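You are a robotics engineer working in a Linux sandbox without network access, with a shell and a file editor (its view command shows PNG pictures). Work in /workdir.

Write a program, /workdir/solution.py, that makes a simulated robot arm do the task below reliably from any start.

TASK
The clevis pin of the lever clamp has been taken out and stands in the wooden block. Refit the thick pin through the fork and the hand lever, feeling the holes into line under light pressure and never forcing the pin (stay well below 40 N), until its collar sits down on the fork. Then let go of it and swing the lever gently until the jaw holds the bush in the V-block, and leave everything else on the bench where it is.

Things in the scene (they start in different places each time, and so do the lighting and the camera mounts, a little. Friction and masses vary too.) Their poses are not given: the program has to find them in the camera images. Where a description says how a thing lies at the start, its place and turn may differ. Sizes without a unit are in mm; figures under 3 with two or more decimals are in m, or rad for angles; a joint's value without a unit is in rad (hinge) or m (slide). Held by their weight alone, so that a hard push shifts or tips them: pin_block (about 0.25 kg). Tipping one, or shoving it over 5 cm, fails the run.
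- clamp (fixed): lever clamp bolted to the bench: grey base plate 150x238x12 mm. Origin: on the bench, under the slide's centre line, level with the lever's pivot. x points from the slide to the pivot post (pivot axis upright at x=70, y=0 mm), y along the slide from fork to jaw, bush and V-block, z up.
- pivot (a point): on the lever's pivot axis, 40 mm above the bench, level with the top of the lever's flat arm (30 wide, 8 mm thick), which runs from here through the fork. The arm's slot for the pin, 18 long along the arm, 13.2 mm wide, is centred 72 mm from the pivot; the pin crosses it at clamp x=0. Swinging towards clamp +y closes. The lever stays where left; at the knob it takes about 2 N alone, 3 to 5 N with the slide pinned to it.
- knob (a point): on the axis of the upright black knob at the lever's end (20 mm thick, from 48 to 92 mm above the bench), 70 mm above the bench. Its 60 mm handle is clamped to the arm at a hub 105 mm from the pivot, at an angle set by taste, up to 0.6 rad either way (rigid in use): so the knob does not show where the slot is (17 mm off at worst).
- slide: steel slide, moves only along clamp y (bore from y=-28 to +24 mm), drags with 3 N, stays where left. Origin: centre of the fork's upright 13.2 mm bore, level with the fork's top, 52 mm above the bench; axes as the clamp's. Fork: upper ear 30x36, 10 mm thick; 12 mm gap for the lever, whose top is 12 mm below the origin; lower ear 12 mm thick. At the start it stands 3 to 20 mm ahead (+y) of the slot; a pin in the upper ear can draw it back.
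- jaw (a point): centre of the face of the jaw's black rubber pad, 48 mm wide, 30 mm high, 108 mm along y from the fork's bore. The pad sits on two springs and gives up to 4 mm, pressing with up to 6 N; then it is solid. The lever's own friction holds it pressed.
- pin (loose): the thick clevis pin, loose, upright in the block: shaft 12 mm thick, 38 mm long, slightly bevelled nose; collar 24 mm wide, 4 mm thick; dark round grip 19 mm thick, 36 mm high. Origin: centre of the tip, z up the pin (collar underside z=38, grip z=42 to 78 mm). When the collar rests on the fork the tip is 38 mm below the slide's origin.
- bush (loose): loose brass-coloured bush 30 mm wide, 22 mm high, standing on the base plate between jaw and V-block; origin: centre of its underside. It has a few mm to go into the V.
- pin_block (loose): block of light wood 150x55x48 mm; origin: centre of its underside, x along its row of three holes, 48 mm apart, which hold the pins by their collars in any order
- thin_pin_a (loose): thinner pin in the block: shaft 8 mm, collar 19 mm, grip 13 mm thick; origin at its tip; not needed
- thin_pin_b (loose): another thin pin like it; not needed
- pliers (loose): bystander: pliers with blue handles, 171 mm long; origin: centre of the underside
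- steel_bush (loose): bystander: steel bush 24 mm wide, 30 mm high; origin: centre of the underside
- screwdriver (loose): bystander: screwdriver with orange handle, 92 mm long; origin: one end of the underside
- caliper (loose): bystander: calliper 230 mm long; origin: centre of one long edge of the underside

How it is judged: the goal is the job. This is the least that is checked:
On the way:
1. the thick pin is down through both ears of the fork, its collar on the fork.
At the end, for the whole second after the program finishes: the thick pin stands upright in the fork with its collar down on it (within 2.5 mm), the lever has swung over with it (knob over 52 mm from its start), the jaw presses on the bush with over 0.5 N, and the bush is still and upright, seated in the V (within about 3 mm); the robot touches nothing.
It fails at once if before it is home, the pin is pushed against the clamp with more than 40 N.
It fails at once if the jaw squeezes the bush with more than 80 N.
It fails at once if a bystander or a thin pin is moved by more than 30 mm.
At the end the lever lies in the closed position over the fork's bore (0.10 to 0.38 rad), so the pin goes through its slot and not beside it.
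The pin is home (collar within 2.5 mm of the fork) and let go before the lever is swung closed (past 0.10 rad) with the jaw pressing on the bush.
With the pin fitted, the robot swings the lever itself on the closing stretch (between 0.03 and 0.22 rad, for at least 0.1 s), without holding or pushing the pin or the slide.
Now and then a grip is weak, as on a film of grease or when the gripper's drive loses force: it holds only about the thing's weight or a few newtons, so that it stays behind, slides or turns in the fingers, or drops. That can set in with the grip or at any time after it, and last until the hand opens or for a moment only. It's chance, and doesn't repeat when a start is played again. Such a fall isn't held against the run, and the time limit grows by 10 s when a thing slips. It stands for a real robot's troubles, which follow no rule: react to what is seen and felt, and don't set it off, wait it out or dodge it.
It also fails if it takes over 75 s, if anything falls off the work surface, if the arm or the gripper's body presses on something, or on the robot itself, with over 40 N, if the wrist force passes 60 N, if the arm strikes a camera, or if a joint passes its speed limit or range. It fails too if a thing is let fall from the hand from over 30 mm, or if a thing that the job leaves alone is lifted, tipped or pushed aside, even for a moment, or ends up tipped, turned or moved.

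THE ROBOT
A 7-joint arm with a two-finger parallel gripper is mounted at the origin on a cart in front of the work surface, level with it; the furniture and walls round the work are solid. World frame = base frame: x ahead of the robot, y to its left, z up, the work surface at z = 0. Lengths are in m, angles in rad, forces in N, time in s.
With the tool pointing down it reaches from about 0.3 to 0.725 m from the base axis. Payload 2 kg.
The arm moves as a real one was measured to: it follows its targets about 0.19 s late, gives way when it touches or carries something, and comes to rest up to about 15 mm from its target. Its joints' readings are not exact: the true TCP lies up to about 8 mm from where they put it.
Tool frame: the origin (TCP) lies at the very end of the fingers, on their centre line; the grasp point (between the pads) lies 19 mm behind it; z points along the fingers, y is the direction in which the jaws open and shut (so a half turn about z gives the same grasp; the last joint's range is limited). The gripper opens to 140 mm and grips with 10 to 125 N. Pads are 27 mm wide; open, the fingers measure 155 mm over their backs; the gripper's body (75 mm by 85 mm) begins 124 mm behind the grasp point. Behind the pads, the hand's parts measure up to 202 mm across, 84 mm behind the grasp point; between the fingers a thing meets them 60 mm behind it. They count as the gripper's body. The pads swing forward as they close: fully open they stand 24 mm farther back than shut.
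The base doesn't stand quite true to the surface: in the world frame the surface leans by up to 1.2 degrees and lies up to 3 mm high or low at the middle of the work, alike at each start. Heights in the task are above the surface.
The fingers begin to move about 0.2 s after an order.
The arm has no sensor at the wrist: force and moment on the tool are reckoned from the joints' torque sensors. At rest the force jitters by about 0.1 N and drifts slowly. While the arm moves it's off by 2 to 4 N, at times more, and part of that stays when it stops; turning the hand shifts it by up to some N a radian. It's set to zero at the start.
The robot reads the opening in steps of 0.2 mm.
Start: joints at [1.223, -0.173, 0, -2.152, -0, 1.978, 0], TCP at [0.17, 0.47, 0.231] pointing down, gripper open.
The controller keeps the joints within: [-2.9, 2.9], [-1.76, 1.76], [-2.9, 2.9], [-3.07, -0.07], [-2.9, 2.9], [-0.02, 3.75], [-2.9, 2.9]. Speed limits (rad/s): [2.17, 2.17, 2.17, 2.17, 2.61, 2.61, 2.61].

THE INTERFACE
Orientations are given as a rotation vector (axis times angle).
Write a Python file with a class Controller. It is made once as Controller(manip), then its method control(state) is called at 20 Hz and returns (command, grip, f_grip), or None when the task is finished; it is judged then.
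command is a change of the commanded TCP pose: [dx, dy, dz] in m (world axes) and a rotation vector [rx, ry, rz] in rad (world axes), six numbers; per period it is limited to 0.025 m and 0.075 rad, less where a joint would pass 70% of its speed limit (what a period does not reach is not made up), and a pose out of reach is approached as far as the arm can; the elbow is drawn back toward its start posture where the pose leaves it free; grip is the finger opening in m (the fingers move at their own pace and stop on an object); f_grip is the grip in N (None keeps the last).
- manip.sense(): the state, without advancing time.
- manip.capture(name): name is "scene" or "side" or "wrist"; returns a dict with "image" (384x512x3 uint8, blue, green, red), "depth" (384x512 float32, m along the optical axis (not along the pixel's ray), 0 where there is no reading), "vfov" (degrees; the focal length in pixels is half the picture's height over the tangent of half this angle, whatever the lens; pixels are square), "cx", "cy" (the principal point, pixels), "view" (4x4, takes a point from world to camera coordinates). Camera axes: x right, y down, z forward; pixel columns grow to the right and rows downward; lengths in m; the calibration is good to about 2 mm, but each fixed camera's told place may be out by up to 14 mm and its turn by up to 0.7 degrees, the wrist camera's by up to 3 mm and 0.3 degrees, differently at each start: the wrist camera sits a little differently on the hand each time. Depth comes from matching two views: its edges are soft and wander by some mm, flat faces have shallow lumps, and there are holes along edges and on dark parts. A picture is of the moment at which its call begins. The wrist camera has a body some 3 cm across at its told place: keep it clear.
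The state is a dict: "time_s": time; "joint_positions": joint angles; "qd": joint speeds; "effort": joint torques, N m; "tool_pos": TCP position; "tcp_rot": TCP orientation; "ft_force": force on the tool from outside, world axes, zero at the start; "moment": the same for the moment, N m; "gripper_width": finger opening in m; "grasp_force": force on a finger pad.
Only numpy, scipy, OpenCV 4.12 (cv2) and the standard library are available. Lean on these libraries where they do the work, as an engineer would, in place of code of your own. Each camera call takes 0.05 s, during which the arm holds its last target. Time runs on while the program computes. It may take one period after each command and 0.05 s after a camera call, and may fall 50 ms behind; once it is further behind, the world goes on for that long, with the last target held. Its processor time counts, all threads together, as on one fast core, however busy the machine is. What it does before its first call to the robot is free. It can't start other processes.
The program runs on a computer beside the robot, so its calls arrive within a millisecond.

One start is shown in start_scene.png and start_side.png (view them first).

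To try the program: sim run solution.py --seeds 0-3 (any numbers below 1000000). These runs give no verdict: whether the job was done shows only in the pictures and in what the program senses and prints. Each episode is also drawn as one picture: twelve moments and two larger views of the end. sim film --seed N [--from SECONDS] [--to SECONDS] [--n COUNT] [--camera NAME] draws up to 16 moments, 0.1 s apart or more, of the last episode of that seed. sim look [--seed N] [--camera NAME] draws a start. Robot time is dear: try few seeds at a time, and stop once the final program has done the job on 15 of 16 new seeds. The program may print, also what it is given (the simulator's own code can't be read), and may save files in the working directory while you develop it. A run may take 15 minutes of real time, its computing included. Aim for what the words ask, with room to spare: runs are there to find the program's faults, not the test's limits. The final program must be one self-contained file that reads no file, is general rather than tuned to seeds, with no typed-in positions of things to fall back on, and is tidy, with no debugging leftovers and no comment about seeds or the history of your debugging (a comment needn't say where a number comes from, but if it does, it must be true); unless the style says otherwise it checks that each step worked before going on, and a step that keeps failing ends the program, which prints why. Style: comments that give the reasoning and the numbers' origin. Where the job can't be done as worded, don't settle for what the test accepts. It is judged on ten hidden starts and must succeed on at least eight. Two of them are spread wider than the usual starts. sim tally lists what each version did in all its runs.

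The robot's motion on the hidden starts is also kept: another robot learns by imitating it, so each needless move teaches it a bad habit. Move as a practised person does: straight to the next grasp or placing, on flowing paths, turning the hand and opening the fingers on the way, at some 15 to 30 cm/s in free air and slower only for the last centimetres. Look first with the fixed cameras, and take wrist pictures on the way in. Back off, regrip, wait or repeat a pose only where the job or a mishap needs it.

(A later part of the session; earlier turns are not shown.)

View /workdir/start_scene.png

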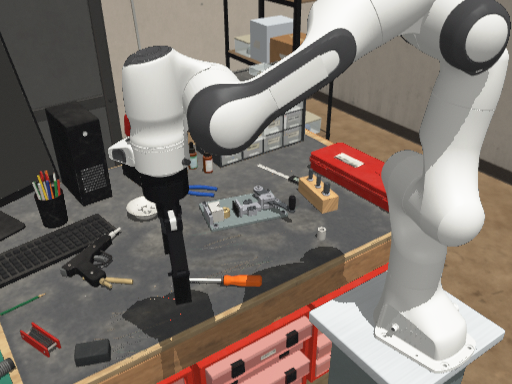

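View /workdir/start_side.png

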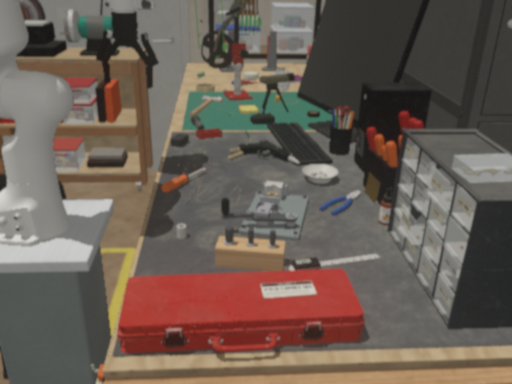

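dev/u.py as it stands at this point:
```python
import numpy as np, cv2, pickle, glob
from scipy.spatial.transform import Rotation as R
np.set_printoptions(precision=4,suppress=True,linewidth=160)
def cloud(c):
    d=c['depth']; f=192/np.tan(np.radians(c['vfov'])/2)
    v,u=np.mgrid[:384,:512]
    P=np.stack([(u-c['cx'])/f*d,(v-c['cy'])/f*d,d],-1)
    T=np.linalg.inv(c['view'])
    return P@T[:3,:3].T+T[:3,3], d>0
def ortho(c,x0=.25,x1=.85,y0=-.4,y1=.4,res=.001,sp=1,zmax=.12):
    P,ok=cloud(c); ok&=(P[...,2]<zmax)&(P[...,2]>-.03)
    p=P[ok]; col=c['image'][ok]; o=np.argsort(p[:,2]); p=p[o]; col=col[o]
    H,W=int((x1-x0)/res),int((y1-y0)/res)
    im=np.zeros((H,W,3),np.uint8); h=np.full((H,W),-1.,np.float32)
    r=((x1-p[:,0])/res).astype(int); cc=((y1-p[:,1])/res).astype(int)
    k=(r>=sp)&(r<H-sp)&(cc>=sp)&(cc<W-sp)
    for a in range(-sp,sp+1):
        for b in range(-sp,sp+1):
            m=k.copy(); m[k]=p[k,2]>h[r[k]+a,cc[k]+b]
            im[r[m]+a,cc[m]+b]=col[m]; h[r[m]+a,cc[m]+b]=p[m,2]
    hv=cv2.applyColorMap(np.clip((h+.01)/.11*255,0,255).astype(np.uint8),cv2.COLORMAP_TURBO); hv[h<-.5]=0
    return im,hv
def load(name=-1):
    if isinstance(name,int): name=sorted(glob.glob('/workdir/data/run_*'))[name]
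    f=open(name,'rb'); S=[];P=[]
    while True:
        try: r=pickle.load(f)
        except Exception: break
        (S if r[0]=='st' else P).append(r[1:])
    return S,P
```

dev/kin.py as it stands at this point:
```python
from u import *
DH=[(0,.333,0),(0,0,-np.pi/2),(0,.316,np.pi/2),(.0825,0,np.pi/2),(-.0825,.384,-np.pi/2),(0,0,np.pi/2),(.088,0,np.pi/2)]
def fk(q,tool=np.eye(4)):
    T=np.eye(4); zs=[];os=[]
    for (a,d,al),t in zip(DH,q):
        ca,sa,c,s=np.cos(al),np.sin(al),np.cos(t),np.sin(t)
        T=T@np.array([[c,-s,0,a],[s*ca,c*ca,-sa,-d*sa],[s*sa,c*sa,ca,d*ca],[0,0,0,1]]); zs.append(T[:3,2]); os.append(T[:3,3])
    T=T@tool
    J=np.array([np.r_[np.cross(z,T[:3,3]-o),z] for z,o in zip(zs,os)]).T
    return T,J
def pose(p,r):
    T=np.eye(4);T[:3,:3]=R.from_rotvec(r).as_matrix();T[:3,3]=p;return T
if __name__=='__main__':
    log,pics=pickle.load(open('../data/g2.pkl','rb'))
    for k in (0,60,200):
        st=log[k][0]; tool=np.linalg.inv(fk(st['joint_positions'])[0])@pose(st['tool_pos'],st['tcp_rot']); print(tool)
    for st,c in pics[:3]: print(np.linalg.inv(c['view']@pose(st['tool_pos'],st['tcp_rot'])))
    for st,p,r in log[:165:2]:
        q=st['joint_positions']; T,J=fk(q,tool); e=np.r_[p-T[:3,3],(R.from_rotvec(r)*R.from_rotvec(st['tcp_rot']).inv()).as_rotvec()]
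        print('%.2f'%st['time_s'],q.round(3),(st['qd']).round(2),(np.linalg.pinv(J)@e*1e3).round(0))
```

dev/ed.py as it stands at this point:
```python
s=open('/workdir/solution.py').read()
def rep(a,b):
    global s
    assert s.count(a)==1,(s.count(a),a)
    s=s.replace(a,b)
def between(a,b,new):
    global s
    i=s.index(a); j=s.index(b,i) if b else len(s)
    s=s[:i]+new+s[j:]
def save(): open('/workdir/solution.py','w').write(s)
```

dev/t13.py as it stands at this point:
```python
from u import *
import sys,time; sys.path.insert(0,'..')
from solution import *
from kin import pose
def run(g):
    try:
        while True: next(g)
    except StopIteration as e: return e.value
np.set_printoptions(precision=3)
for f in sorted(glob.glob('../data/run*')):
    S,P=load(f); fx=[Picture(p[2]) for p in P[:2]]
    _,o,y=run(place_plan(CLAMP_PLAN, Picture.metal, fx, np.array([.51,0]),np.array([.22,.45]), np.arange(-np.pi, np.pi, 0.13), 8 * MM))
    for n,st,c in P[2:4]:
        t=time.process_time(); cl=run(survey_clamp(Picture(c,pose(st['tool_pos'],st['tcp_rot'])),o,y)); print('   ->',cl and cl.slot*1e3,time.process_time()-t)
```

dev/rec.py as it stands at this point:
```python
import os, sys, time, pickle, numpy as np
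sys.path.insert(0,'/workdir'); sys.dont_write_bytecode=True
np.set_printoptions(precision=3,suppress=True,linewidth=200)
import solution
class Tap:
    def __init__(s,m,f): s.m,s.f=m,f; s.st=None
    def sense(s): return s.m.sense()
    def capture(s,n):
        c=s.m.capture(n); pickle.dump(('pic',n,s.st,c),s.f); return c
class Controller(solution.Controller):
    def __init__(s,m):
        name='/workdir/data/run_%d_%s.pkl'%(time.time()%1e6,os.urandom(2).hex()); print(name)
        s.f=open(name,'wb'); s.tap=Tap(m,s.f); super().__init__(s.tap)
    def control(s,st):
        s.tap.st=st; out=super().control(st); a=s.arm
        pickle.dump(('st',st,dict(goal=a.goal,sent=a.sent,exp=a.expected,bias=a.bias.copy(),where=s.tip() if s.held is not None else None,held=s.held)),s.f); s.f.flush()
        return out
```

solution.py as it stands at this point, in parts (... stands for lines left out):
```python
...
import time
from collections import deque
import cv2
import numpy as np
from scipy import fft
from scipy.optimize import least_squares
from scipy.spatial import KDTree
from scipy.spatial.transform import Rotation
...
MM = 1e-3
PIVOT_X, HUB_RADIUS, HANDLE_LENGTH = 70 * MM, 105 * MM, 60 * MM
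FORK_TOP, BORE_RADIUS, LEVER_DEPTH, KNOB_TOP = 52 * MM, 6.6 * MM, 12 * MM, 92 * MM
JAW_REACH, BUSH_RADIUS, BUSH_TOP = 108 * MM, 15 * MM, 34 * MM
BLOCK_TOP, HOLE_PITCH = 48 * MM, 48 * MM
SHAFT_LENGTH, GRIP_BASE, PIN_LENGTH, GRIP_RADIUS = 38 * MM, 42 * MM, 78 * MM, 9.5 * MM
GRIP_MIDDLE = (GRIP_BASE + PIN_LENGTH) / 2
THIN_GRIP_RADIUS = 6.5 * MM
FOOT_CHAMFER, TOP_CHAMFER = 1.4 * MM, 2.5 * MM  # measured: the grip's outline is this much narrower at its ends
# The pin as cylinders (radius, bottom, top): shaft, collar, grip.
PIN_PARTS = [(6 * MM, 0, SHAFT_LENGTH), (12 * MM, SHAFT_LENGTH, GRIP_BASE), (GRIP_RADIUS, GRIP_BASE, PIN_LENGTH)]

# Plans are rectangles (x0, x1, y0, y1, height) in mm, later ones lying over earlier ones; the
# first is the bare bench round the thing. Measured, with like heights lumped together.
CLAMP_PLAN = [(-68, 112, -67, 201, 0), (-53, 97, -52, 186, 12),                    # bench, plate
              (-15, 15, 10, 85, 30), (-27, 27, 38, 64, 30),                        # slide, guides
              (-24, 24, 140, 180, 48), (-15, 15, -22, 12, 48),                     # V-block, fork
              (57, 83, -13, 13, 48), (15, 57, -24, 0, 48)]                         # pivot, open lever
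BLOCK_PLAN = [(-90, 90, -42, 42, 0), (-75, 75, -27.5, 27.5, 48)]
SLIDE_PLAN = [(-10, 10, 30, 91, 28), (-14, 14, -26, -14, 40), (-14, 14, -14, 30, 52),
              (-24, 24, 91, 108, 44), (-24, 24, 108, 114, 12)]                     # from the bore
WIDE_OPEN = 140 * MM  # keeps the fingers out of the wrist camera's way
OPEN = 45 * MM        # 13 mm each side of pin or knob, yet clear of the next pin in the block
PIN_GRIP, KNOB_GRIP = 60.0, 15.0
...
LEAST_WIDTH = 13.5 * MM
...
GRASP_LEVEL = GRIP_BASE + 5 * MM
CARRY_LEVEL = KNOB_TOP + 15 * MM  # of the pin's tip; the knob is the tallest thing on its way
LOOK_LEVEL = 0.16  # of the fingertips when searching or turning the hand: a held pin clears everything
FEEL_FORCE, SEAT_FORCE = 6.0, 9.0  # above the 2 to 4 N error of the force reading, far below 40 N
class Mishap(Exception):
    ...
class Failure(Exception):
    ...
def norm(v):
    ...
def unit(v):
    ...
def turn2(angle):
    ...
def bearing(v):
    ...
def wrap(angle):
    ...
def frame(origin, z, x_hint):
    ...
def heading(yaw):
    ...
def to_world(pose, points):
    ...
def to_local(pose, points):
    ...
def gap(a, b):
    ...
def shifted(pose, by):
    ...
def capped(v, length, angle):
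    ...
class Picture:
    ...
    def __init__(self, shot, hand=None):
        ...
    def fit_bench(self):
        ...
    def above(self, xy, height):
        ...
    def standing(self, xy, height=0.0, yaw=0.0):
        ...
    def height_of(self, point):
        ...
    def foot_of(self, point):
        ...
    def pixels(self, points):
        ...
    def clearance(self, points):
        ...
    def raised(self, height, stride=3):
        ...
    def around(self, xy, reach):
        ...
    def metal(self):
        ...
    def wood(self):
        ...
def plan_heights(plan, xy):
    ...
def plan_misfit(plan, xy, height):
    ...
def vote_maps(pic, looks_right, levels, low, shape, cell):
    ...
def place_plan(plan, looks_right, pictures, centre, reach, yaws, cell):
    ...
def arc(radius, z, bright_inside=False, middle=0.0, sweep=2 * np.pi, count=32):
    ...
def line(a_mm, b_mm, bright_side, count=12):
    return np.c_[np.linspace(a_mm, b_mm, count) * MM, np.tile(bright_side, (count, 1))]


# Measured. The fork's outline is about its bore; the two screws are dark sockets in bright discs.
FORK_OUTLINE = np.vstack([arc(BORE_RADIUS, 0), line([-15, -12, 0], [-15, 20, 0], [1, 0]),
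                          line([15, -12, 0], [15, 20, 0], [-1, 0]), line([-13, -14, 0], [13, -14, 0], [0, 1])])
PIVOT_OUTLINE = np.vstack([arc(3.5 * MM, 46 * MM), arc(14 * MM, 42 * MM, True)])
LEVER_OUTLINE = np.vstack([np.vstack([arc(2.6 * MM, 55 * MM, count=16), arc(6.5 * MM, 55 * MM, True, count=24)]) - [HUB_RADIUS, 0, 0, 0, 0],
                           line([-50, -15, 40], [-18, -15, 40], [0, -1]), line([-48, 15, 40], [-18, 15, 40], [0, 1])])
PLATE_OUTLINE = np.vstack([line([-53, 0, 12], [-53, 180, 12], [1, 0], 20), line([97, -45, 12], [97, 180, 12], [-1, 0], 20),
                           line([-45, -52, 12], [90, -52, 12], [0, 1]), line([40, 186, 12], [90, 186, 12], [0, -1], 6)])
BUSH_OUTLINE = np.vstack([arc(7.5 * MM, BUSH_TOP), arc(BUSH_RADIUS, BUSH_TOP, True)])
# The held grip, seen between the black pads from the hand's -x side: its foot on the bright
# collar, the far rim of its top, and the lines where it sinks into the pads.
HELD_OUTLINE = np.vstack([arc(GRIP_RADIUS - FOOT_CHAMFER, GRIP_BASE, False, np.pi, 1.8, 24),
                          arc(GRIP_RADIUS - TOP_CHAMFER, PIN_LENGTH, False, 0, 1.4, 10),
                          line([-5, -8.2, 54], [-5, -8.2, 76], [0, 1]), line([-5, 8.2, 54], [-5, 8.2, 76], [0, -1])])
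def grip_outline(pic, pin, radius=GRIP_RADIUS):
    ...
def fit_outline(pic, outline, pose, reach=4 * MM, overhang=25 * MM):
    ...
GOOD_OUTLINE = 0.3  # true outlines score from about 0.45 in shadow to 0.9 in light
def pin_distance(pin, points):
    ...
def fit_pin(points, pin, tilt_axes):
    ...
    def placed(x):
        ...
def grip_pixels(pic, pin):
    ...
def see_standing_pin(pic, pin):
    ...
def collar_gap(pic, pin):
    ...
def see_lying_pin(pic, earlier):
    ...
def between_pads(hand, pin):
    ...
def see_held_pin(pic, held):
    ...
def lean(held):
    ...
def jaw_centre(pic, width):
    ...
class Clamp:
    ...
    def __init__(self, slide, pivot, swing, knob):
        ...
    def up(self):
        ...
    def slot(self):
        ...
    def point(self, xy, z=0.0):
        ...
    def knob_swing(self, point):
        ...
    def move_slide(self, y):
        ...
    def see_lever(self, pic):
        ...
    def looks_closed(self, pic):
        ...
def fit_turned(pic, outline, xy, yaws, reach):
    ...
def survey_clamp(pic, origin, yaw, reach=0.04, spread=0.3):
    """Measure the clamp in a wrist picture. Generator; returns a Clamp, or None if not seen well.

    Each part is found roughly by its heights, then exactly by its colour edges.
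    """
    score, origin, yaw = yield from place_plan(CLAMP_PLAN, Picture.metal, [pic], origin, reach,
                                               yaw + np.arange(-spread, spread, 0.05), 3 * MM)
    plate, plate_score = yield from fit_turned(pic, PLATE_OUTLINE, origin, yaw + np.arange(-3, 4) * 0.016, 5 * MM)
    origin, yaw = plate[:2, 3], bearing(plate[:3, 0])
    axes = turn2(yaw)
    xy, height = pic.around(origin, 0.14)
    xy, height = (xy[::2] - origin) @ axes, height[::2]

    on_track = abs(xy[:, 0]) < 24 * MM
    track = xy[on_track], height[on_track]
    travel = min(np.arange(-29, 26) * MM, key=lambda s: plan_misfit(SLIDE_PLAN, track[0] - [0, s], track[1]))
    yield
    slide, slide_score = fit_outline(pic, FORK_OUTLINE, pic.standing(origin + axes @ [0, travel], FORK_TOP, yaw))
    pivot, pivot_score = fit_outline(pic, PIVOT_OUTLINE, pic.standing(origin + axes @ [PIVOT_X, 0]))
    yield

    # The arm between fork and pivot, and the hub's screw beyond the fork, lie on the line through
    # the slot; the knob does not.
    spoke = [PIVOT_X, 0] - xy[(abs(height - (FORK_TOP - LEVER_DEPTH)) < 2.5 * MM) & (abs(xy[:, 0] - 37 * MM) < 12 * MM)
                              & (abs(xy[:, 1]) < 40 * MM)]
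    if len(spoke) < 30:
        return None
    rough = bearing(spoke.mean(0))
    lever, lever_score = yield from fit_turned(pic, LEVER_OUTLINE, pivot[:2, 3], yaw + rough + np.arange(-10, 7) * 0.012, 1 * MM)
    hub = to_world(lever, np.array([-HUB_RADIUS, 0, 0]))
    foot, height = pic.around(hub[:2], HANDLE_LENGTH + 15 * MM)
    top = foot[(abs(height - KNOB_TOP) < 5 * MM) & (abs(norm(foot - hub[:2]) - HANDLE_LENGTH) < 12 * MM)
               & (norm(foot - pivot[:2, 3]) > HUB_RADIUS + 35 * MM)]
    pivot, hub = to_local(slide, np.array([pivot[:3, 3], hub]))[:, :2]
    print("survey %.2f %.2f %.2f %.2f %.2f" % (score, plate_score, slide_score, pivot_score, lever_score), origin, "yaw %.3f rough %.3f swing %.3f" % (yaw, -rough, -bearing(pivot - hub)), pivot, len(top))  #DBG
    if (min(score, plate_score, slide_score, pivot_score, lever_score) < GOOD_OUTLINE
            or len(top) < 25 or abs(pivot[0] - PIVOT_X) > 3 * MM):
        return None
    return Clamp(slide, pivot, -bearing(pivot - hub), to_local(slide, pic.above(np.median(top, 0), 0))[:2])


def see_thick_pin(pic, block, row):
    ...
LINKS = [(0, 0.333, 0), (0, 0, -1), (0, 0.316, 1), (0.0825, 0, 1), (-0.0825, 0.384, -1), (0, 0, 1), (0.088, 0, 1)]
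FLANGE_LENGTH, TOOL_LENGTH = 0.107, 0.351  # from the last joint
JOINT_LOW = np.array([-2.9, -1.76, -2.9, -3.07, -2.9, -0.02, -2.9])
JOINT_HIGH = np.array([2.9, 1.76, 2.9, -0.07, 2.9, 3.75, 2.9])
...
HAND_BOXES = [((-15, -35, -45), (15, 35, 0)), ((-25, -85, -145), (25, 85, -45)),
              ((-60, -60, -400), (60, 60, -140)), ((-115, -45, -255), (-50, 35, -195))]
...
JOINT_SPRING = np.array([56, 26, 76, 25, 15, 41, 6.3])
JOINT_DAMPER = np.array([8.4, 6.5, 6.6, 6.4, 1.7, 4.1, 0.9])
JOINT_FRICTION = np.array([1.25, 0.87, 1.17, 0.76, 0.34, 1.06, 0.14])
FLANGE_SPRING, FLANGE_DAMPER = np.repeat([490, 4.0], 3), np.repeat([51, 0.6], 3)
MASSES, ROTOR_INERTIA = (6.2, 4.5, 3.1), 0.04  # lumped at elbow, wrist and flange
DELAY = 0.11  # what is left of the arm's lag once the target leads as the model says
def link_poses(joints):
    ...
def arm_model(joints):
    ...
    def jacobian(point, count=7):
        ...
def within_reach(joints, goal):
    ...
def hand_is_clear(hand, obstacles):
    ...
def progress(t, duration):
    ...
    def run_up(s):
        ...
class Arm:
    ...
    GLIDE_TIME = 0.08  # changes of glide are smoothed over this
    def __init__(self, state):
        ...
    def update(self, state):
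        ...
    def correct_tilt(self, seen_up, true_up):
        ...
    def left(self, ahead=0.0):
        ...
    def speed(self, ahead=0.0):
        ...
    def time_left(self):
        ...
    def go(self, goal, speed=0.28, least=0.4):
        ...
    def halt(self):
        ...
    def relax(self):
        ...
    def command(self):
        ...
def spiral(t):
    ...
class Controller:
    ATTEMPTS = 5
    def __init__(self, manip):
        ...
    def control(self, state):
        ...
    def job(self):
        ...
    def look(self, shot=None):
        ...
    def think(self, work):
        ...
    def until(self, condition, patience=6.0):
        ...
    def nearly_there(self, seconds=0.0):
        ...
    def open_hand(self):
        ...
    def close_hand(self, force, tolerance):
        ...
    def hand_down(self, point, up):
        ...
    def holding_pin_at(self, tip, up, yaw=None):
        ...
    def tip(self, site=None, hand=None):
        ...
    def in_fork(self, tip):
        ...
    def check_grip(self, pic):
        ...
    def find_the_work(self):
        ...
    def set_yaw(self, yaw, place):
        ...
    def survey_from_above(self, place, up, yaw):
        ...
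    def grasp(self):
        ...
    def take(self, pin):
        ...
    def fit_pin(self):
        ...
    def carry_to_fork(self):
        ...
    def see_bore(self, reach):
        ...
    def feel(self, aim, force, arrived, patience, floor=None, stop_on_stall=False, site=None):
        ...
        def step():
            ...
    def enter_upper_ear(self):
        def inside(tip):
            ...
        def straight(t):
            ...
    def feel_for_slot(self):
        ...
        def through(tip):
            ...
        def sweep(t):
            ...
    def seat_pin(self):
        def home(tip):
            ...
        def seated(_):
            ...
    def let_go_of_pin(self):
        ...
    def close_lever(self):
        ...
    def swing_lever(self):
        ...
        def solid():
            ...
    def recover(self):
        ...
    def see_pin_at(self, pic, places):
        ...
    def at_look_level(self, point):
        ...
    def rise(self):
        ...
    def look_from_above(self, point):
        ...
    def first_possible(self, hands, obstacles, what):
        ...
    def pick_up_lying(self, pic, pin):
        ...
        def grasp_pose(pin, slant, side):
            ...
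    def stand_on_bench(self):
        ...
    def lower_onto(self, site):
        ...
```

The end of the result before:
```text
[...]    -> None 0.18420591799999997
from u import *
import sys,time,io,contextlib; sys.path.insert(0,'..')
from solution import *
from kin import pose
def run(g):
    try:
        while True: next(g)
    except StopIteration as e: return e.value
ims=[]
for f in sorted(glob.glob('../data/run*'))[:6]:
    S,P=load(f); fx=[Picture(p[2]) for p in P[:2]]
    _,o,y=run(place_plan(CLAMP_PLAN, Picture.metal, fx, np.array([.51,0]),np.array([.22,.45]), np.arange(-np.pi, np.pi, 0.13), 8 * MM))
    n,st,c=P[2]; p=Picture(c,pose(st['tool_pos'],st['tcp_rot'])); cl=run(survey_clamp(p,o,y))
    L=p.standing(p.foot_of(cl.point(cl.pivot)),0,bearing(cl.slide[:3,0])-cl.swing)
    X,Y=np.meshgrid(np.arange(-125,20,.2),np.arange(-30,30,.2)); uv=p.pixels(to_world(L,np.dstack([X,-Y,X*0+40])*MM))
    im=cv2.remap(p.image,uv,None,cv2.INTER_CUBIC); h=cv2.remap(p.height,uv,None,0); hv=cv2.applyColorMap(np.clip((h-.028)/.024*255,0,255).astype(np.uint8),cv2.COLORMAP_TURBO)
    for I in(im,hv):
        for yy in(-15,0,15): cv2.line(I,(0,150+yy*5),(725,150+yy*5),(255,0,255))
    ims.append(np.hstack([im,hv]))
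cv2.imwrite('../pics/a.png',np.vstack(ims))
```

```bash
cd /workdir/dev; cat > t15.py <<'E'
from u import *
import sys,time,io,contextlib; sys.path.insert(0,'..')
from solution import *
from kin import pose
def run(g):
    try:
        while True: next(g)
    except StopIteration as e: return e.value
for f in sorted(glob.glob('../data/run*')):
  with contextlib.redirect_stdout(io.StringIO()):
    S,P=load(f); fx=[Picture(p[2]) for p in P[:2]]
    _,o,y=run(place_plan(CLAMP_PLAN, Picture.metal, fx, np.array([.51,0]),np.array([.22,.45]), np.arange(-np.pi, np.pi, 0.13), 8 * MM))
    n,st,c=P[2]; p=Picture(c,pose(st['tool_pos'],st['tcp_rot'])); cl=run(survey_clamp(p,o,y))
  pv=p.foot_of(cl.point(cl.pivot)); xy,h=p.around(pv,.1); xy=(xy-pv)@turn2(bearing(cl.slide[:3,0]))
  m=(abs(h-.04)<.0025)&(abs(xy[:,0]+.033)<.012)&(abs(xy[:,1])<.04)
  q=xy[m]@turn2(-cl.swing)
  print(cl.swing, np.histogram(q[:,1]*1e3,np.arange(-30,31,3))[0], np.percentile(q[:,1]*1e3,[3,50,97]))
E
OMP_NUM_THREADS=1 python t15.py
```

```text
-0.27408540186541 [ 0  0  0  0  0 28 44 44 44 45 46 45 45 45 13  0  0  0  0  0] [-13.1581  -0.3011  12.0441]
-0.2779911495282402 [ 0  0  0  0  1 30 47 47 43 50 47 49 47 48 21  0  0  0  0  0] [-13.0327  -0.1215  12.6159]
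-0.2827117602667538 [ 0  0  0  0  0 39 36 49 41 38 51 37 42 45 15  0  0  0  0  0] [-13.6087  -0.9265  12.5557]
-0.29525075644641813 [ 0  0  0  0  0  5 39 43 40 34 42 38 36 38 16  0  0  0  0  0] [-11.6117   0.248   12.3073]
-0.19068480539425167 [ 0  0  0  0  0 22 34 36 36 34 35 35 35 35 15  0  0  0  0  0] [-13.0605  -0.3701  12.7039]
-0.25960193639907225 [ 0  0  0  0  0 17 40 39 40 38 39 39 37 40 28  0  0  0  0  0] [-12.4189   0.3467  13.4292]
-0.25896191258651413 [ 0  0  0  0  0 14 40 40 41 41 40 42 40 38 24  0  0  0  0  0] [-12.1809   0.2956  13.0088]
```

```bash
cd /workdir/dev; cat > e.py <<'E'
from ed import *
rep('''    spoke = [PIVOT_X, 0] - xy[(abs(height - (FORK_TOP - LEVER_DEPTH)) < 2.5 * MM) & (abs(xy[:, 0] - 37 * MM) < 12 * MM)
                              & (abs(xy[:, 1]) < 40 * MM)]
''','''    print("  piv", (pivot[:2, 3] - origin) @ axes / MM, (slide[:2, 3] - origin) @ axes / MM, travel)  #DBG
    spoke = (pivot[:2, 3] - origin) @ axes - xy[abs(height - (FORK_TOP - LEVER_DEPTH)) < 2.5 * MM]
    spoke = spoke[(abs(spoke[:, 0] - 33 * MM) < 12 * MM) & (abs(spoke[:, 1]) < 40 * MM)]
''')
rep("np.arange(-10, 7) * 0.012","np.arange(-6, 7) * 0.012")
save()
E
python e.py;  OMP_NUM_THREADS=1 python t13.py | grep -v '^    \['
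```

```text
  piv [70.558 -3.078] [ 1.16  -9.605] -0.009000000000000001
survey 1.17 0.54 0.85 0.87 0.66 [0.532 0.06 ] yaw 0.044 rough -0.288 swing -0.280 [0.07  0.008] 196
   -> [  0.    -12.556] 0.22375394800000015
  piv [68.606 -2.452] [-0.759 -8.475] -0.008
survey 1.25 0.51 0.82 0.89 0.73 [0.533 0.058] yaw 0.053 rough -0.275 swing -0.272 [0.07  0.007] 305
   -> [  0.    -12.421] 0.22237378899999993
  piv [70.755 -2.848] [ 1.396 -9.488] -0.009000000000000001
survey 1.16 0.50 0.86 0.87 0.70 [0.531 0.06 ] yaw 0.045 rough -0.284 swing -0.278 [0.07  0.008] 203
   -> [  0.    -12.321] 0.22541195699999994
  piv [68.513 -2.224] [-0.86  -8.329] -0.008
survey 1.24 0.48 0.81 0.91 0.72 [0.533 0.059] yaw 0.052 rough -0.286 swing -0.278 [0.07  0.007] 322
   -> [  0.    -12.785] 0.21518374100000015
  piv [69.766 -2.814] [ 0.042 -6.544] -0.006
survey 0.95 0.63 0.80 0.84 0.84 [0.554 0.035] yaw -0.259 rough -0.303 swing -0.284 [0.07  0.005] 217
   -> [  0.    -15.731] 0.2070520189999998
  piv [68.453 -2.994] [-1.248 -6.027] -0.006
survey 1.00 0.62 0.80 0.79 0.73 [0.554 0.033] yaw -0.251 rough -0.272 swing -0.279 [0.07  0.004] 268
   -> [  0.    -15.989] 0.20693742000000004
  piv [69.971 -3.197] [ 0.166 -3.738] -0.003
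survey 0.74 0.57 0.75 0.85 0.72 [0.543 0.064] yaw -0.133 rough -0.287 swing -0.295 [0.07  0.001] 178
   -> [  0.    -19.869] 0.19192930100000005
  piv [70.485 -2.216] [ 0.835 -3.987] -0.004
survey 0.63 0.70 0.74 0.85 0.76 [0.542 0.064] yaw -0.149 rough -0.324 swing -0.317 [0.07  0.003] 225
   -> [  0.    -20.222] 0.19852835400000002
  piv [70.945 -2.31 ] [ 0.67  -6.935] -0.005
survey 0.83 0.82 0.84 0.93 0.71 [0.534 0.13 ] yaw -0.174 rough -0.194 swing -0.190 [0.07  0.005] 140
   -> [ 0.    -8.144] 0.1781733299999999
  piv [70. -0.] [-1.266 -6.032] -0.005
survey 0.64 0.74 0.82 0.00 0.38 [0.533 0.128] yaw -0.152 rough -0.278 swing -0.215 [0.071 0.007] 298
   -> None 0.0942495559999994
  piv [70.61  -2.926] [ 0.772 -9.018] -0.008
survey 1.00 0.63 0.86 0.92 0.87 [0.54  0.067] yaw -0.081 rough -0.251 swing -0.256 [0.07  0.007] 185
   -> [  0.    -11.336] 0.16082382899999992
  piv [69.13  -1.683] [-0.233 -8.153] -0.007
survey 0.84 0.67 0.83 0.88 0.78 [0.539 0.066] yaw -0.085 rough -0.290 swing -0.273 [0.07  0.008] 289
   -> [  0.    -12.062] 0.19867775999999981
  piv [69.895 -3.201] [ 0.674 -8.271] -0.007
survey 0.99 0.53 0.82 0.73 0.78 [0.518 0.115] yaw 0.154 rough -0.248 swing -0.257 [0.07  0.006] 173
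   -> [  0.    -12.654] 0.1921945909999998
  piv [69.637 -3.117] [ 0.516 -3.321] -0.004
survey 0.73 0.67 0.00 0.59 0.30 [0.518 0.113] yaw 0.161 rough -0.494 swing -0.497 [0.07  0.001] 207
   -> None 0.1798851749999999
```

```bash
cd /workdir/dev; cat > e.py <<'E'
from ed import *
rep("line([-45, -52, 12], [90, -52, 12], [0, 1]), line([40, 186, 12], [90, 186, 12], [0, -1], 6)","line([-45, -49, 12], [90, -49, 12], [0, 1]), line([40, 189, 12], [90, 189, 12], [0, -1], 6)")
rep("[(-68, 112, -67, 201, 0), (-53, 97, -52, 186, 12),","[(-68, 112, -64, 204, 0), (-53, 97, -49, 189, 12),")
save()
E
python e.py;  OMP_NUM_THREADS=1 python t13.py | grep -v '^    \['; sed -i '/"  piv"/d' ../solution.py; cd ..; sim run dev/rec.py --seeds 9-12
```

```text
  piv [70.68  -0.017] [ 1.015 -6.463] -0.006
survey 1.15 0.53 0.85 0.91 0.66 [0.532 0.057] yaw 0.047 rough -0.282 swing -0.276 [0.07  0.007] 196
   -> [  0.    -12.333] 0.10854633999999996
  piv [68.647  0.583] [-0.726 -5.482] -0.005
survey 1.23 0.50 0.82 0.91 0.71 [0.533 0.056] yaw 0.052 rough -0.274 swing -0.277 [0.07  0.007] 305
   -> [  0.    -12.742] 0.11205484999999993
  piv [70.891  0.255] [ 1.533 -6.557] -0.006
survey 1.15 0.49 0.86 0.93 0.70 [0.531 0.057] yaw 0.043 rough -0.285 swing -0.280 [0.07  0.008] 203
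   -> [  0.    -12.314] 0.11283031399999999
  piv [68.502  0.787] [-0.776 -5.336] -0.005
survey 1.22 0.49 0.81 0.93 0.76 [0.533 0.056] yaw 0.051 rough -0.278 swing -0.275 [0.07  0.007] 322
   -> [  0.    -12.518] 0.12802305599999997
  piv [69.56  0.17] [-0.168 -3.521] -0.003
survey 0.93 0.61 0.80 0.83 0.84 [0.553 0.032] yaw -0.257 rough -0.302 swing -0.283 [0.07  0.005] 217
   -> [  0.    -15.705] 0.10414927299999999
  piv [68.661  0.079] [-1.118 -3.063] -0.003
survey 0.98 0.64 0.80 0.80 0.73 [0.553 0.031] yaw -0.252 rough -0.278 swing -0.282 [0.07  0.004] 268
   -> [  0.    -16.086] 0.10332081599999987
  piv [71.013 -0.316] [ 1.044 -1.845] -0.001
survey 0.72 0.51 0.76 0.92 0.73 [0.542 0.062] yaw -0.146 rough -0.303 swing -0.309 [0.07  0.002] 178
   -> [  0.    -19.911] 0.09921359600000001
  piv [70.228  0.826] [ 0.54  -0.816] -0.001
survey 0.60 0.71 0.74 0.84 0.77 [0.542 0.061] yaw -0.146 rough -0.333 swing -0.314 [0.07  0.003] 225
   -> [  0.   -20.17] 0.09223454500000017
  piv [70.957  0.719] [ 0.699 -3.944] -0.003
survey 0.80 0.83 0.85 0.92 0.70 [0.533 0.127] yaw -0.174 rough -0.204 swing -0.188 [0.07  0.005] 140
   -> [ 0.    -8.007] 0.10449827000000012
  piv [70.  0.] [-1.192 -4.68 ] -0.002
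survey 0.61 0.60 0.72 0.00 0.51 [0.533 0.127] yaw -0.151 rough -0.251 swing -0.188 [0.071 0.006] 298
   -> None 0.10624618900000016
  piv [70.64   0.176] [ 0.716 -6.03 ] -0.005
survey 0.97 0.65 0.86 0.94 0.88 [0.539 0.064] yaw -0.082 rough -0.248 swing -0.260 [0.07  0.007] 185
   -> [  0.    -11.508] 0.09463284700000019
  piv [70.  0.] [-0.072 -5.365] -0.003
survey 0.81 0.69 0.77 0.00 0.79 [0.539 0.063] yaw -0.086 rough -0.256 swing -0.260 [0.07  0.006] 289
   -> None 0.09924698199999993
  piv [69.785 -0.762] [ 0.121 -4.954] -0.003
survey 0.98 0.52 0.80 0.87 0.77 [0.519 0.112] yaw 0.168 rough -0.234 swing -0.242 [0.07  0.005] 173
   -> [  0.    -12.452] 0.09467265100000022
  piv [70.04  0.17] [ 0.513 -0.318] -0.001
survey 0.71 0.65 0.00 0.64 0.30 [0.518 0.11 ] yaw 0.156 rough -0.507 swing -0.499 [0.07  0.001] 207
   -> None 0.08976811399999995
seed 9: ran (16.8 s)
  peaks (forces smoothed over 0.04 s; joint_speed as a share of its limit): {'wrist_N': 12.73, 'joint_speed': 0.41}
  printed:
    /workdir/data/run_226749_fcd5.pkl
    coarse 0.3658985 [0.485 0.135] 0.19041923548593506 1.032242 [ 0.544 -0.198] 0.1298291038661414
        [0.288 0.367 0.41  0.485 0.477 0.386 0.305]
        [0.194 0.236 0.31  0.323 0.317 0.316 0.319 0.432 0.644 0.743 0.766 0.673 0.438]
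    survey 1.22 0.48 0.77 0.83 0.77 [0.498 0.117] yaw 0.145 rough -0.139 swing -0.180 [0.07  0.006] 181
    clamp [0.5  0.11 0.06] [ 0.    -0.007] [-0.08  -0.052] [ 0.026  0.007 -0.   ]
    hole 0.74 0.43 [ 0.001 -0.   ]
    hole 0.47 0.84 [0.004 0.002]
    hole 0.00 0.00 [0. 0.]
    pin [ 0.505 -0.209  0.017] 0.009630148379921268 [-0.002  0.002  0.   ]
    5.00 held [ 0.528 -2.153 45.649] 0.0016239715001346035 [-0.837 -2.797 45.897]
    7.00 bore 0.74 [498.3   113.59   60.105] [ -8.207 -46.164  50.927]
    7.45 bore 0.79 [498.366 113.651  59.568] [ 1.249 -2.261 39.916]
    7.75 bore 0.68 [498.332 113.765  59.442] [ 1.351 -0.965 21.844]
    8.95 feel [ 0.636  0.794 -5.713] [1.663 0.945 0.627] True
    9.25 feel [ 0.828 -2.213 -9.687] [1.028 2.843 1.87 ] True
    10.25 feel [  0.987  -5.944 -18.177] [0.789 2.416 1.558] True
    11.05 feel [  1.278  -5.758 -35.042] [1.442 2.063 1.753] True
    11.20 feel [  1.358  -5.727 -38.84 ] [-1.216  1.92  10.736] True
    home (np.float64(-0.0005288426564959356), array([  1.746,  -5.598, -38.935])) [ 0.    -7.898]
    0.200/2.0 0.211/2.0 0.219/1.8 0.225/1.7 0.229/2.6 0.232/3.7 0.234/5.7 0.236/7.3 bush 0.65 aside -2.3 play -6.7 swing 0.238 collar -0.4
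seed 10: ran (17.25 s)
  peaks (forces smoothed over 0.04 s; joint_speed as a share of its limit): {'wrist_N': 12.93, 'joint_speed': 0.36}
  printed:
    /workdir/data/run_226749_fd1a.pkl
    coarse 0.44590864 [0.546 0.088] -0.20682381683480702 1.5794204 [ 0.545 -0.23 ] 0.23899286666378286
        [0.461 0.603 0.659 0.573 0.437 0.325 0.27 ]
        [0.248 0.186 0.175 0.235 0.385 0.646 0.686 0.665 0.49  0.303 0.258 0.24  0.253]
    survey 0.77 0.66 0.79 0.90 0.69 [0.555 0.074] yaw -0.221 rough -0.185 swing -0.189 [0.07  0.002] 164
    clamp [0.556 0.072 0.055] [ 0.    -0.011] [-0.093 -0.035] [ 0.026  0.008 -0.   ]
    hole 0.93 0.47 [-0.002  0.001]
    hole 0.42 0.95 [0.002 0.003]
    hole 0.44 0.95 [0.003 0.003]
    pin [ 0.504 -0.245  0.013] 0.009993632261036361 [ 0.    -0.001 -0.   ]
    5.00 held [ 0.816  1.267 45.549] -2.2119018855520945e-05 [-0.591  1.057 45.855]
    7.00 bore 0.58 [554.95   73.088  55.082] [  3.387 -47.414  50.97 ]
    7.50 bore 0.73 [554.893  73.211  54.667] [ 0.369 -0.007 39.689]
    7.75 bore 0.74 [555.197  73.406  54.757] [ 0.202 -0.533 20.474]
    9.15 feel [ 0.208  0.583 -5.803] [-0.595 -2.436  0.453] True
    9.60 feel [ 0.752 -7.154 -9.578] [ 1.116  2.887 -3.632] True
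    10.30 feel [  0.651 -10.99  -17.673] [0.599 2.226 0.221] True
    10.95 feel [  0.93  -10.889 -35.208] [0.409 0.591 2.1  ] True
    11.40 feel [  1.019 -10.824 -38.205] [-1.252  1.239  4.445] True
    home (np.float64(0.00024560831092063085), array([  1.261, -10.545, -37.774])) [  0.    -10.391]
    0.208/-0.4 0.222/-0.4 0.232/-0.3 0.240/0.6 0.245/1.6 0.251/2.3 0.259/2.7 0.268/2.7 0.276/3.4 0.277/4.0 0.277/4.7 0.278/5.0 0.280/6.3 0.284/7.9 bush 0.46 aside -3.7 play -3.7 swing 0.258 collar 0.4
seed 11: ran (20.15 s)
  peaks (forces smoothed over 0.04 s; joint_speed as a share of its limit): {'wrist_N': 13.91, 'joint_speed': 0.36}
  printed:
    /workdir/data/run_226749_4a23.pkl
    coarse 0.5261638 [0.573 0.042] -0.28159265358979546 1.1042395 [ 0.486 -0.206] 0.20840190907519673
        [0.535 0.562 0.593 0.557 0.543 0.511 0.457]
        [0.122 0.129 0.134 0.139 0.163 0.208 0.24  0.249 0.22  0.236 0.218 0.273 0.366]
    survey 0.58 0.59 0.45 0.00 0.37 [0.582 0.026] yaw -0.307 rough -0.166 swing -0.247 [0.07  0.004] 174
        [0.301 0.38  0.509 0.558 0.467 0.376 0.284]
        [0.194 0.214 0.195 0.25  0.385 0.713 0.711 0.681 0.333 0.213 0.165 0.208 0.226]
    survey 1.13 0.56 0.77 0.85 0.71 [0.583 0.033] yaw -0.293 rough -0.289 swing -0.286 [0.07  0.004] 216
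    clamp [0.583 0.028 0.056] [ 0.    -0.017] [-0.089 -0.01 ] [ 0.014  0.009 -0.   ]
    hole 0.38 0.58 [ 0.003 -0.005]
    hole 0.34 0.51 [ 0.004 -0.001]
    hole 0.51 0.52 [ 0.    -0.005]
    hole 0.34 0.79 [-0.003 -0.003]
    hole 0.34 0.63 [-0.001 -0.004]
    hole 0.57 0.51 [0.001 0.002]
    pin [ 0.536 -0.208  0.014] 0.009843351729850385 [ 0.001  0.002 -0.   ]
    8.00 held [-15.756  -1.991  45.008] 0.22534817417896102 [-0.899 -1.229 45.933]
    8.35 MOVED [-16.296  -1.982  44.165] 0.22534817417896102
    9.70 MOVED [ 0.019 -1.924 45.677] 0.005404719640177248
    9.70 bore 0.55 [584.07   29.734  57.238] [ 17.325 -40.358  52.156]
    10.20 bore 0.74 [583.173  29.86   56.811] [11.22  -1.687 36.36 ]
    10.50 bore 0.77 [582.346  28.706  55.948] [ 2.282 -1.316 17.211]
    11.85 feel [ 1.047 -0.304 -6.467] [0.537 0.324 0.815] True
    12.50 feel [  1.251 -14.386  -8.655] [ 2.091  4.338 -0.414] True
    13.30 feel [  1.306 -16.518 -17.773] [1.212 4.716 1.124] True
    14.00 feel [  1.577 -16.243 -35.965] [ 1.085  3.36  -0.127] True
    14.20 feel [  1.785 -16.129 -38.559] [0.117 2.848 5.079] True
    home (np.float64(-0.00017566188233941044), array([  2.166, -16.18 , -38.566])) [  0.    -17.189]
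    0.207/2.5 0.216/2.8 0.224/3.3 0.232/3.3 0.240/3.4 0.247/4.1 0.249/4.1 0.250/4.1 0.252/3.7 0.254/3.9 0.256/5.3 0.257/6.3 0.258/7.1 bush 0.50 aside -2.1 play -3.6 swing 0.253 collar -0.1
seed 12: ran (17.15 s)
  peaks (forces smoothed over 0.04 s; joint_speed as a share of its limit): {'wrist_N': 12.61, 'joint_speed': 0.32}
  printed:
    /workdir/data/run_226749_a516.pkl
    coarse 0.37255067 [0.533 0.134] -0.15159265358979557 0.95334613 [ 0.535 -0.174] 0.1277031266598636
        [0.407 0.511 0.747 0.845 0.681 0.465 0.352]
        [0.188 0.178 0.259 0.326 0.598 0.763 0.699 0.577 0.385 0.324 0.266 0.278 0.275]
    survey 0.70 0.85 0.83 0.88 0.76 [0.551 0.122] yaw -0.203 rough -0.300 swing -0.295 [0.071 0.003] 170
    clamp [0.551 0.12  0.058] [ 0.    -0.018] [-0.092 -0.018] [ 0.016  0.007 -0.   ]
    hole 1.00 0.52 [0.001 0.001]
    hole 0.43 0.96 [ 0.002 -0.002]
    hole 0.43 0.87 [ 0.005 -0.002]
    pin [ 0.501 -0.187  0.017] 0.01048275085893056 [ 0.  0. -0.]
    4.90 held [ 0.434 -0.391 46.149] 4.798062761051385e-05 [-0.703  0.751 46.301]
    6.85 bore 0.71 [550.248 121.685  57.424] [  3.602 -49.677  49.69 ]
    7.35 bore 0.74 [549.883 121.927  57.505] [ 0.047 -0.338 39.278]
    7.60 bore 0.73 [549.919 122.246  57.59 ] [ 0.641 -0.605 20.301]
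    8.80 feel [ 0.34   0.411 -5.981] [ 0.376  1.638 -0.364] True
    9.45 feel [  0.712 -15.413  -9.026] [ 1.491  2.425 -0.825] True
    10.20 feel [  0.722 -17.65  -17.866] [ 1.458  3.247 -1.028] True
    10.85 feel [  0.827 -17.347 -36.477] [-0.137  1.439  0.575] True
    11.15 feel [  0.98  -17.306 -37.896] [-2.196  0.206  4.15 ] True
    home (np.float64(0.0003489511730771361), array([  0.967, -17.134, -37.68 ])) [  0.    -16.788]
    0.209/0.2 0.219/0.8 0.228/0.9 0.236/0.5 0.243/0.8 0.251/1.5 0.259/2.3 0.268/3.2 0.273/4.2 0.275/4.1 0.276/4.1 0.279/4.9 0.281/6.0 0.284/7.1 bush 0.59 aside -2.3 play -3.3 swing 0.267 collar 0.1
seed 9 drawn, picture: /workdir/pics/film_31_9.png
seed 10 drawn, picture: /workdir/pics/film_31_10.png
seed 11 drawn, picture: /workdir/pics/film_31_11.png
seed 12 drawn, picture: /workdir/pics/film_31_12.png
4 run
```

```bash
cd /workdir/dev; cat pp.py; ls ../data/run* | cat -n | grep 4a23; python - <<'E'
from u import *
S,P=load('/workdir/data/run_226749_4a23.pkl')
print([(i,p[0],p[1] and round(p[1]['time_s'],2)) for i,p in enumerate(P)])
ims=[P[i][2]['image'] for i in (0,2,3,4,5,6,7,8,9)]
cv2.imwrite('../pics/a.png',np.vstack([np.hstack(ims[i:i+3]) for i in (0,3,6)]))
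E
```

View /workdir/pics/a.png

```text
from u import *
import sys
S,P=load(int(sys.argv[1])); P=[p for p in P if p[0]=='wrist']; ims=[]
z=len(sys.argv)>2
if z: P=[P[int(i)] for i in sys.argv[2].split(',')]
for n,st,c in P:
    im=c['image'].copy() if not z else cv2.resize(c['image'][160:280,185:315],None,fx=5,fy=5,interpolation=cv2.INTER_CUBIC)
    cv2.putText(im,'%d t=%.2f'%(len(ims),st['time_s']),(5,20),0,.7,(0,255,255),2); ims.append(im)
w=3 if z else 4
while len(ims)%w: ims.append(ims[0]*0)
cv2.imwrite('/workdir/pics/a.png',np.vstack([np.hstack(ims[i:i+w]) for i in range(0,len(ims),w)]))
     8	../data/run_226749_4a23.pkl
[(0, 'scene', 0.0), (1, 'side', 0.0), (2, 'wrist', 2.8), (3, 'wrist', 4.65), (4, 'wrist', 6.0), (5, 'wrist', 6.2), (6, 'wrist', 7.05), (7, 'wrist', 8.0), (8, 'wrist', 8.35), (9, 'wrist', 9.7), (10, 'wrist', 10.2), (11, 'wrist', 10.5), (12, 'wrist', 11.05), (13, 'wrist', 11.7), (14, 'wrist', 11.85), (15, 'wrist', 12.4), (16, 'wrist', 12.5), (17, 'wrist', 13.05), (18, 'wrist', 13.3), (19, 'wrist', 13.85), (20, 'wrist', 14.0), (21, 'wrist', 14.2), (22, 'wrist', 14.55), (23, 'wrist', 18.8)]
```

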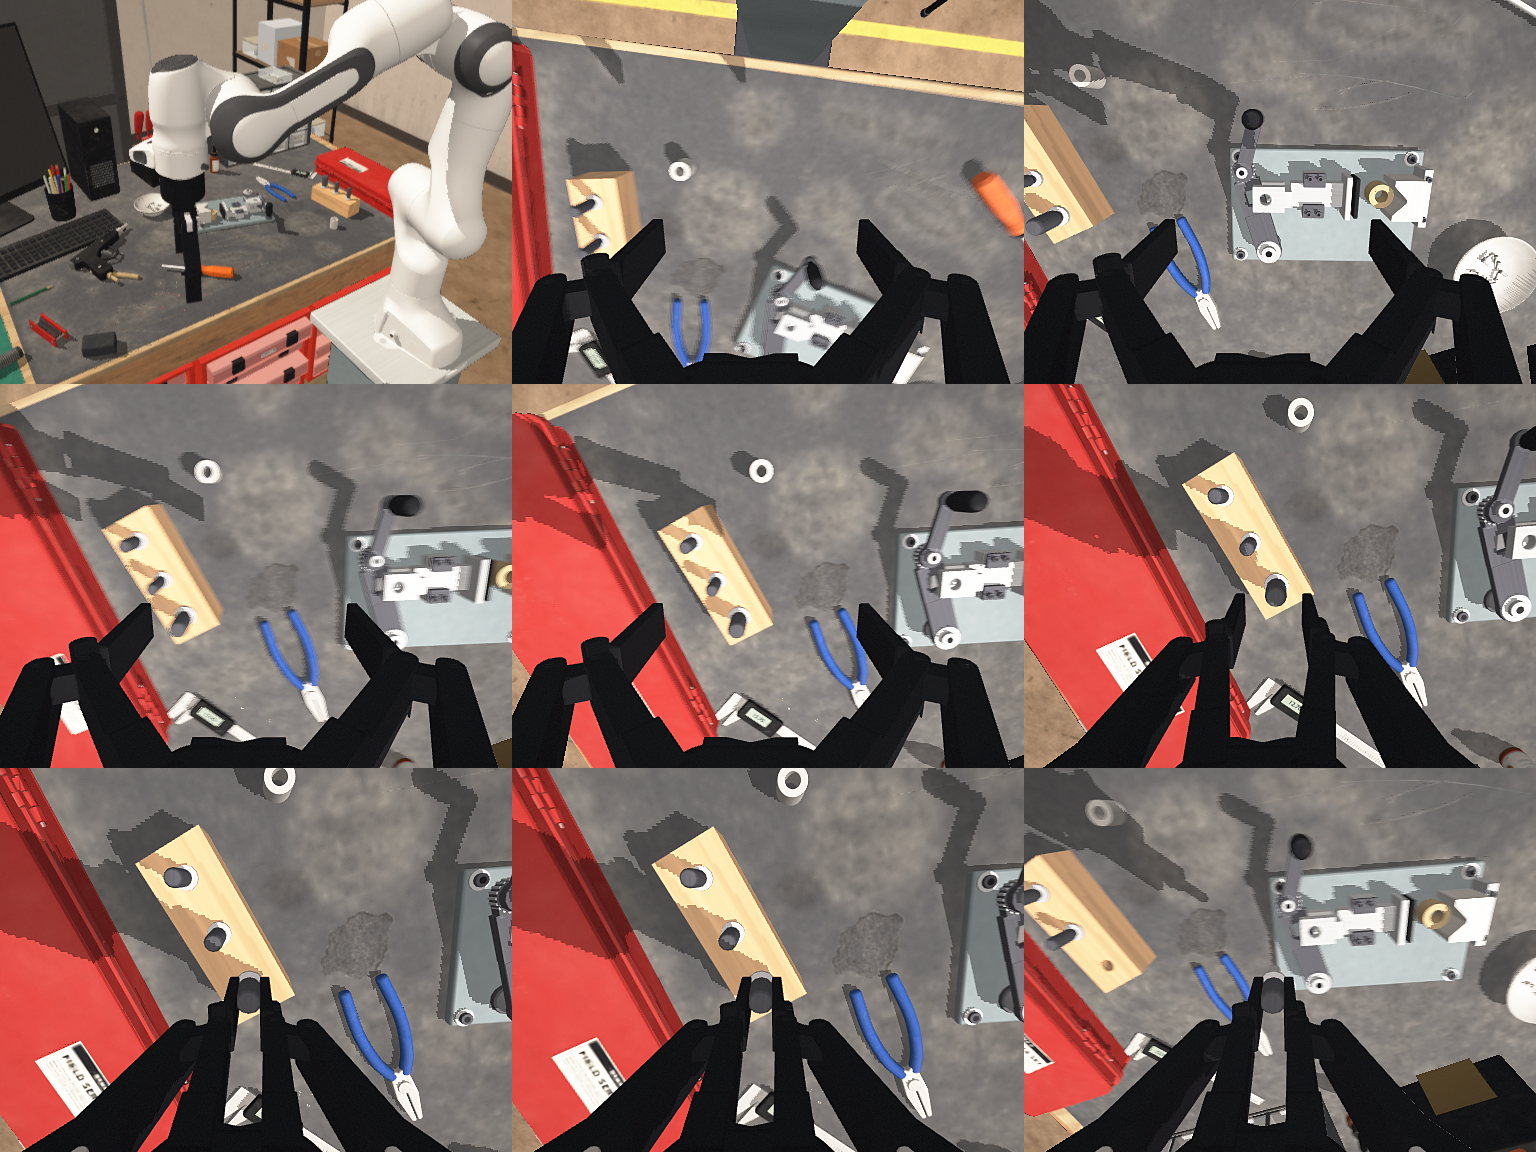

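```bash
cd /workdir/dev; cat > t16.py <<'E'
from u import *
import sys,time,io,contextlib; sys.path.insert(0,'..')
from solution import *
from kin import pose
np.set_printoptions(precision=2)
for f in sorted(glob.glob('../data/run*')):
  S,P=load(f); H=[a['held'] for s,a in S if a['held'] is not None][-1]
  print(f)
  k=0
  for n,st,c in P:
    if n!='wrist' or st['gripper_width']>.02: continue
    k+=1
    if k>4: break
    pic=Picture(c,pose(st['tool_pos'],st['tcp_rot'])); held=H.copy()
    y = held[1, 3]
    strip = pic.in_hand[cv2.inRange(pic.in_hand, (-0.05, y - 6 * MM, -0.06), (0.05, y + 6 * MM, 0.04)) > 0]
    pts=strip[(strip[:, 2] < 8 * MM) | (pin_distance(held, strip) < 3 * MM)]
    a,ca=fit_pin(pts,held,[1]); b,cb=fit_pin(pts,held,[])
    sa=fit_outline(pic,HELD_OUTLINE,pic.hand@a,2*MM,.1)[1]; sb=fit_outline(pic,HELD_OUTLINE,pic.hand@b,2*MM,.1)[1]
    print('  %.2f n %d gp %d | tilt %.3f c %d s %.2f'%(st['time_s'],len(pts),grip_pixels(pic,pic.hand@held),a[0,2],ca,sa),a[:3,3]*1e3,'| c %d s %.2f'%(cb,sb),b[:3,3]*1e3)
    if '4a23' in f and k in(1,3):
        im=np.zeros((500,500,3),np.uint8)
        for p in strip: cv2.circle(im,(int(250+p[0]*8e3),int(330+p[2]*8e3)),1,(255,255,255))
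        cv2.imwrite('../pics/s%d.png'%k,im)
cv2.imwrite('../pics/a.png',np.hstack([cv2.imread('../pics/s%d.png'%k) for k in(1,3)]))
E
OMP_NUM_THREADS=1 python t16.py
```

View /workdir/pics/a.png

```text
Traceback (most recent call last):
  File "/workdir/dev/t16.py", line 7, in <module>
    S,P=load(f); H=[a['held'] for s,a in S if a['held'] is not None][-1]
                                              ~^^^^^^^^
KeyError: 'held'
```

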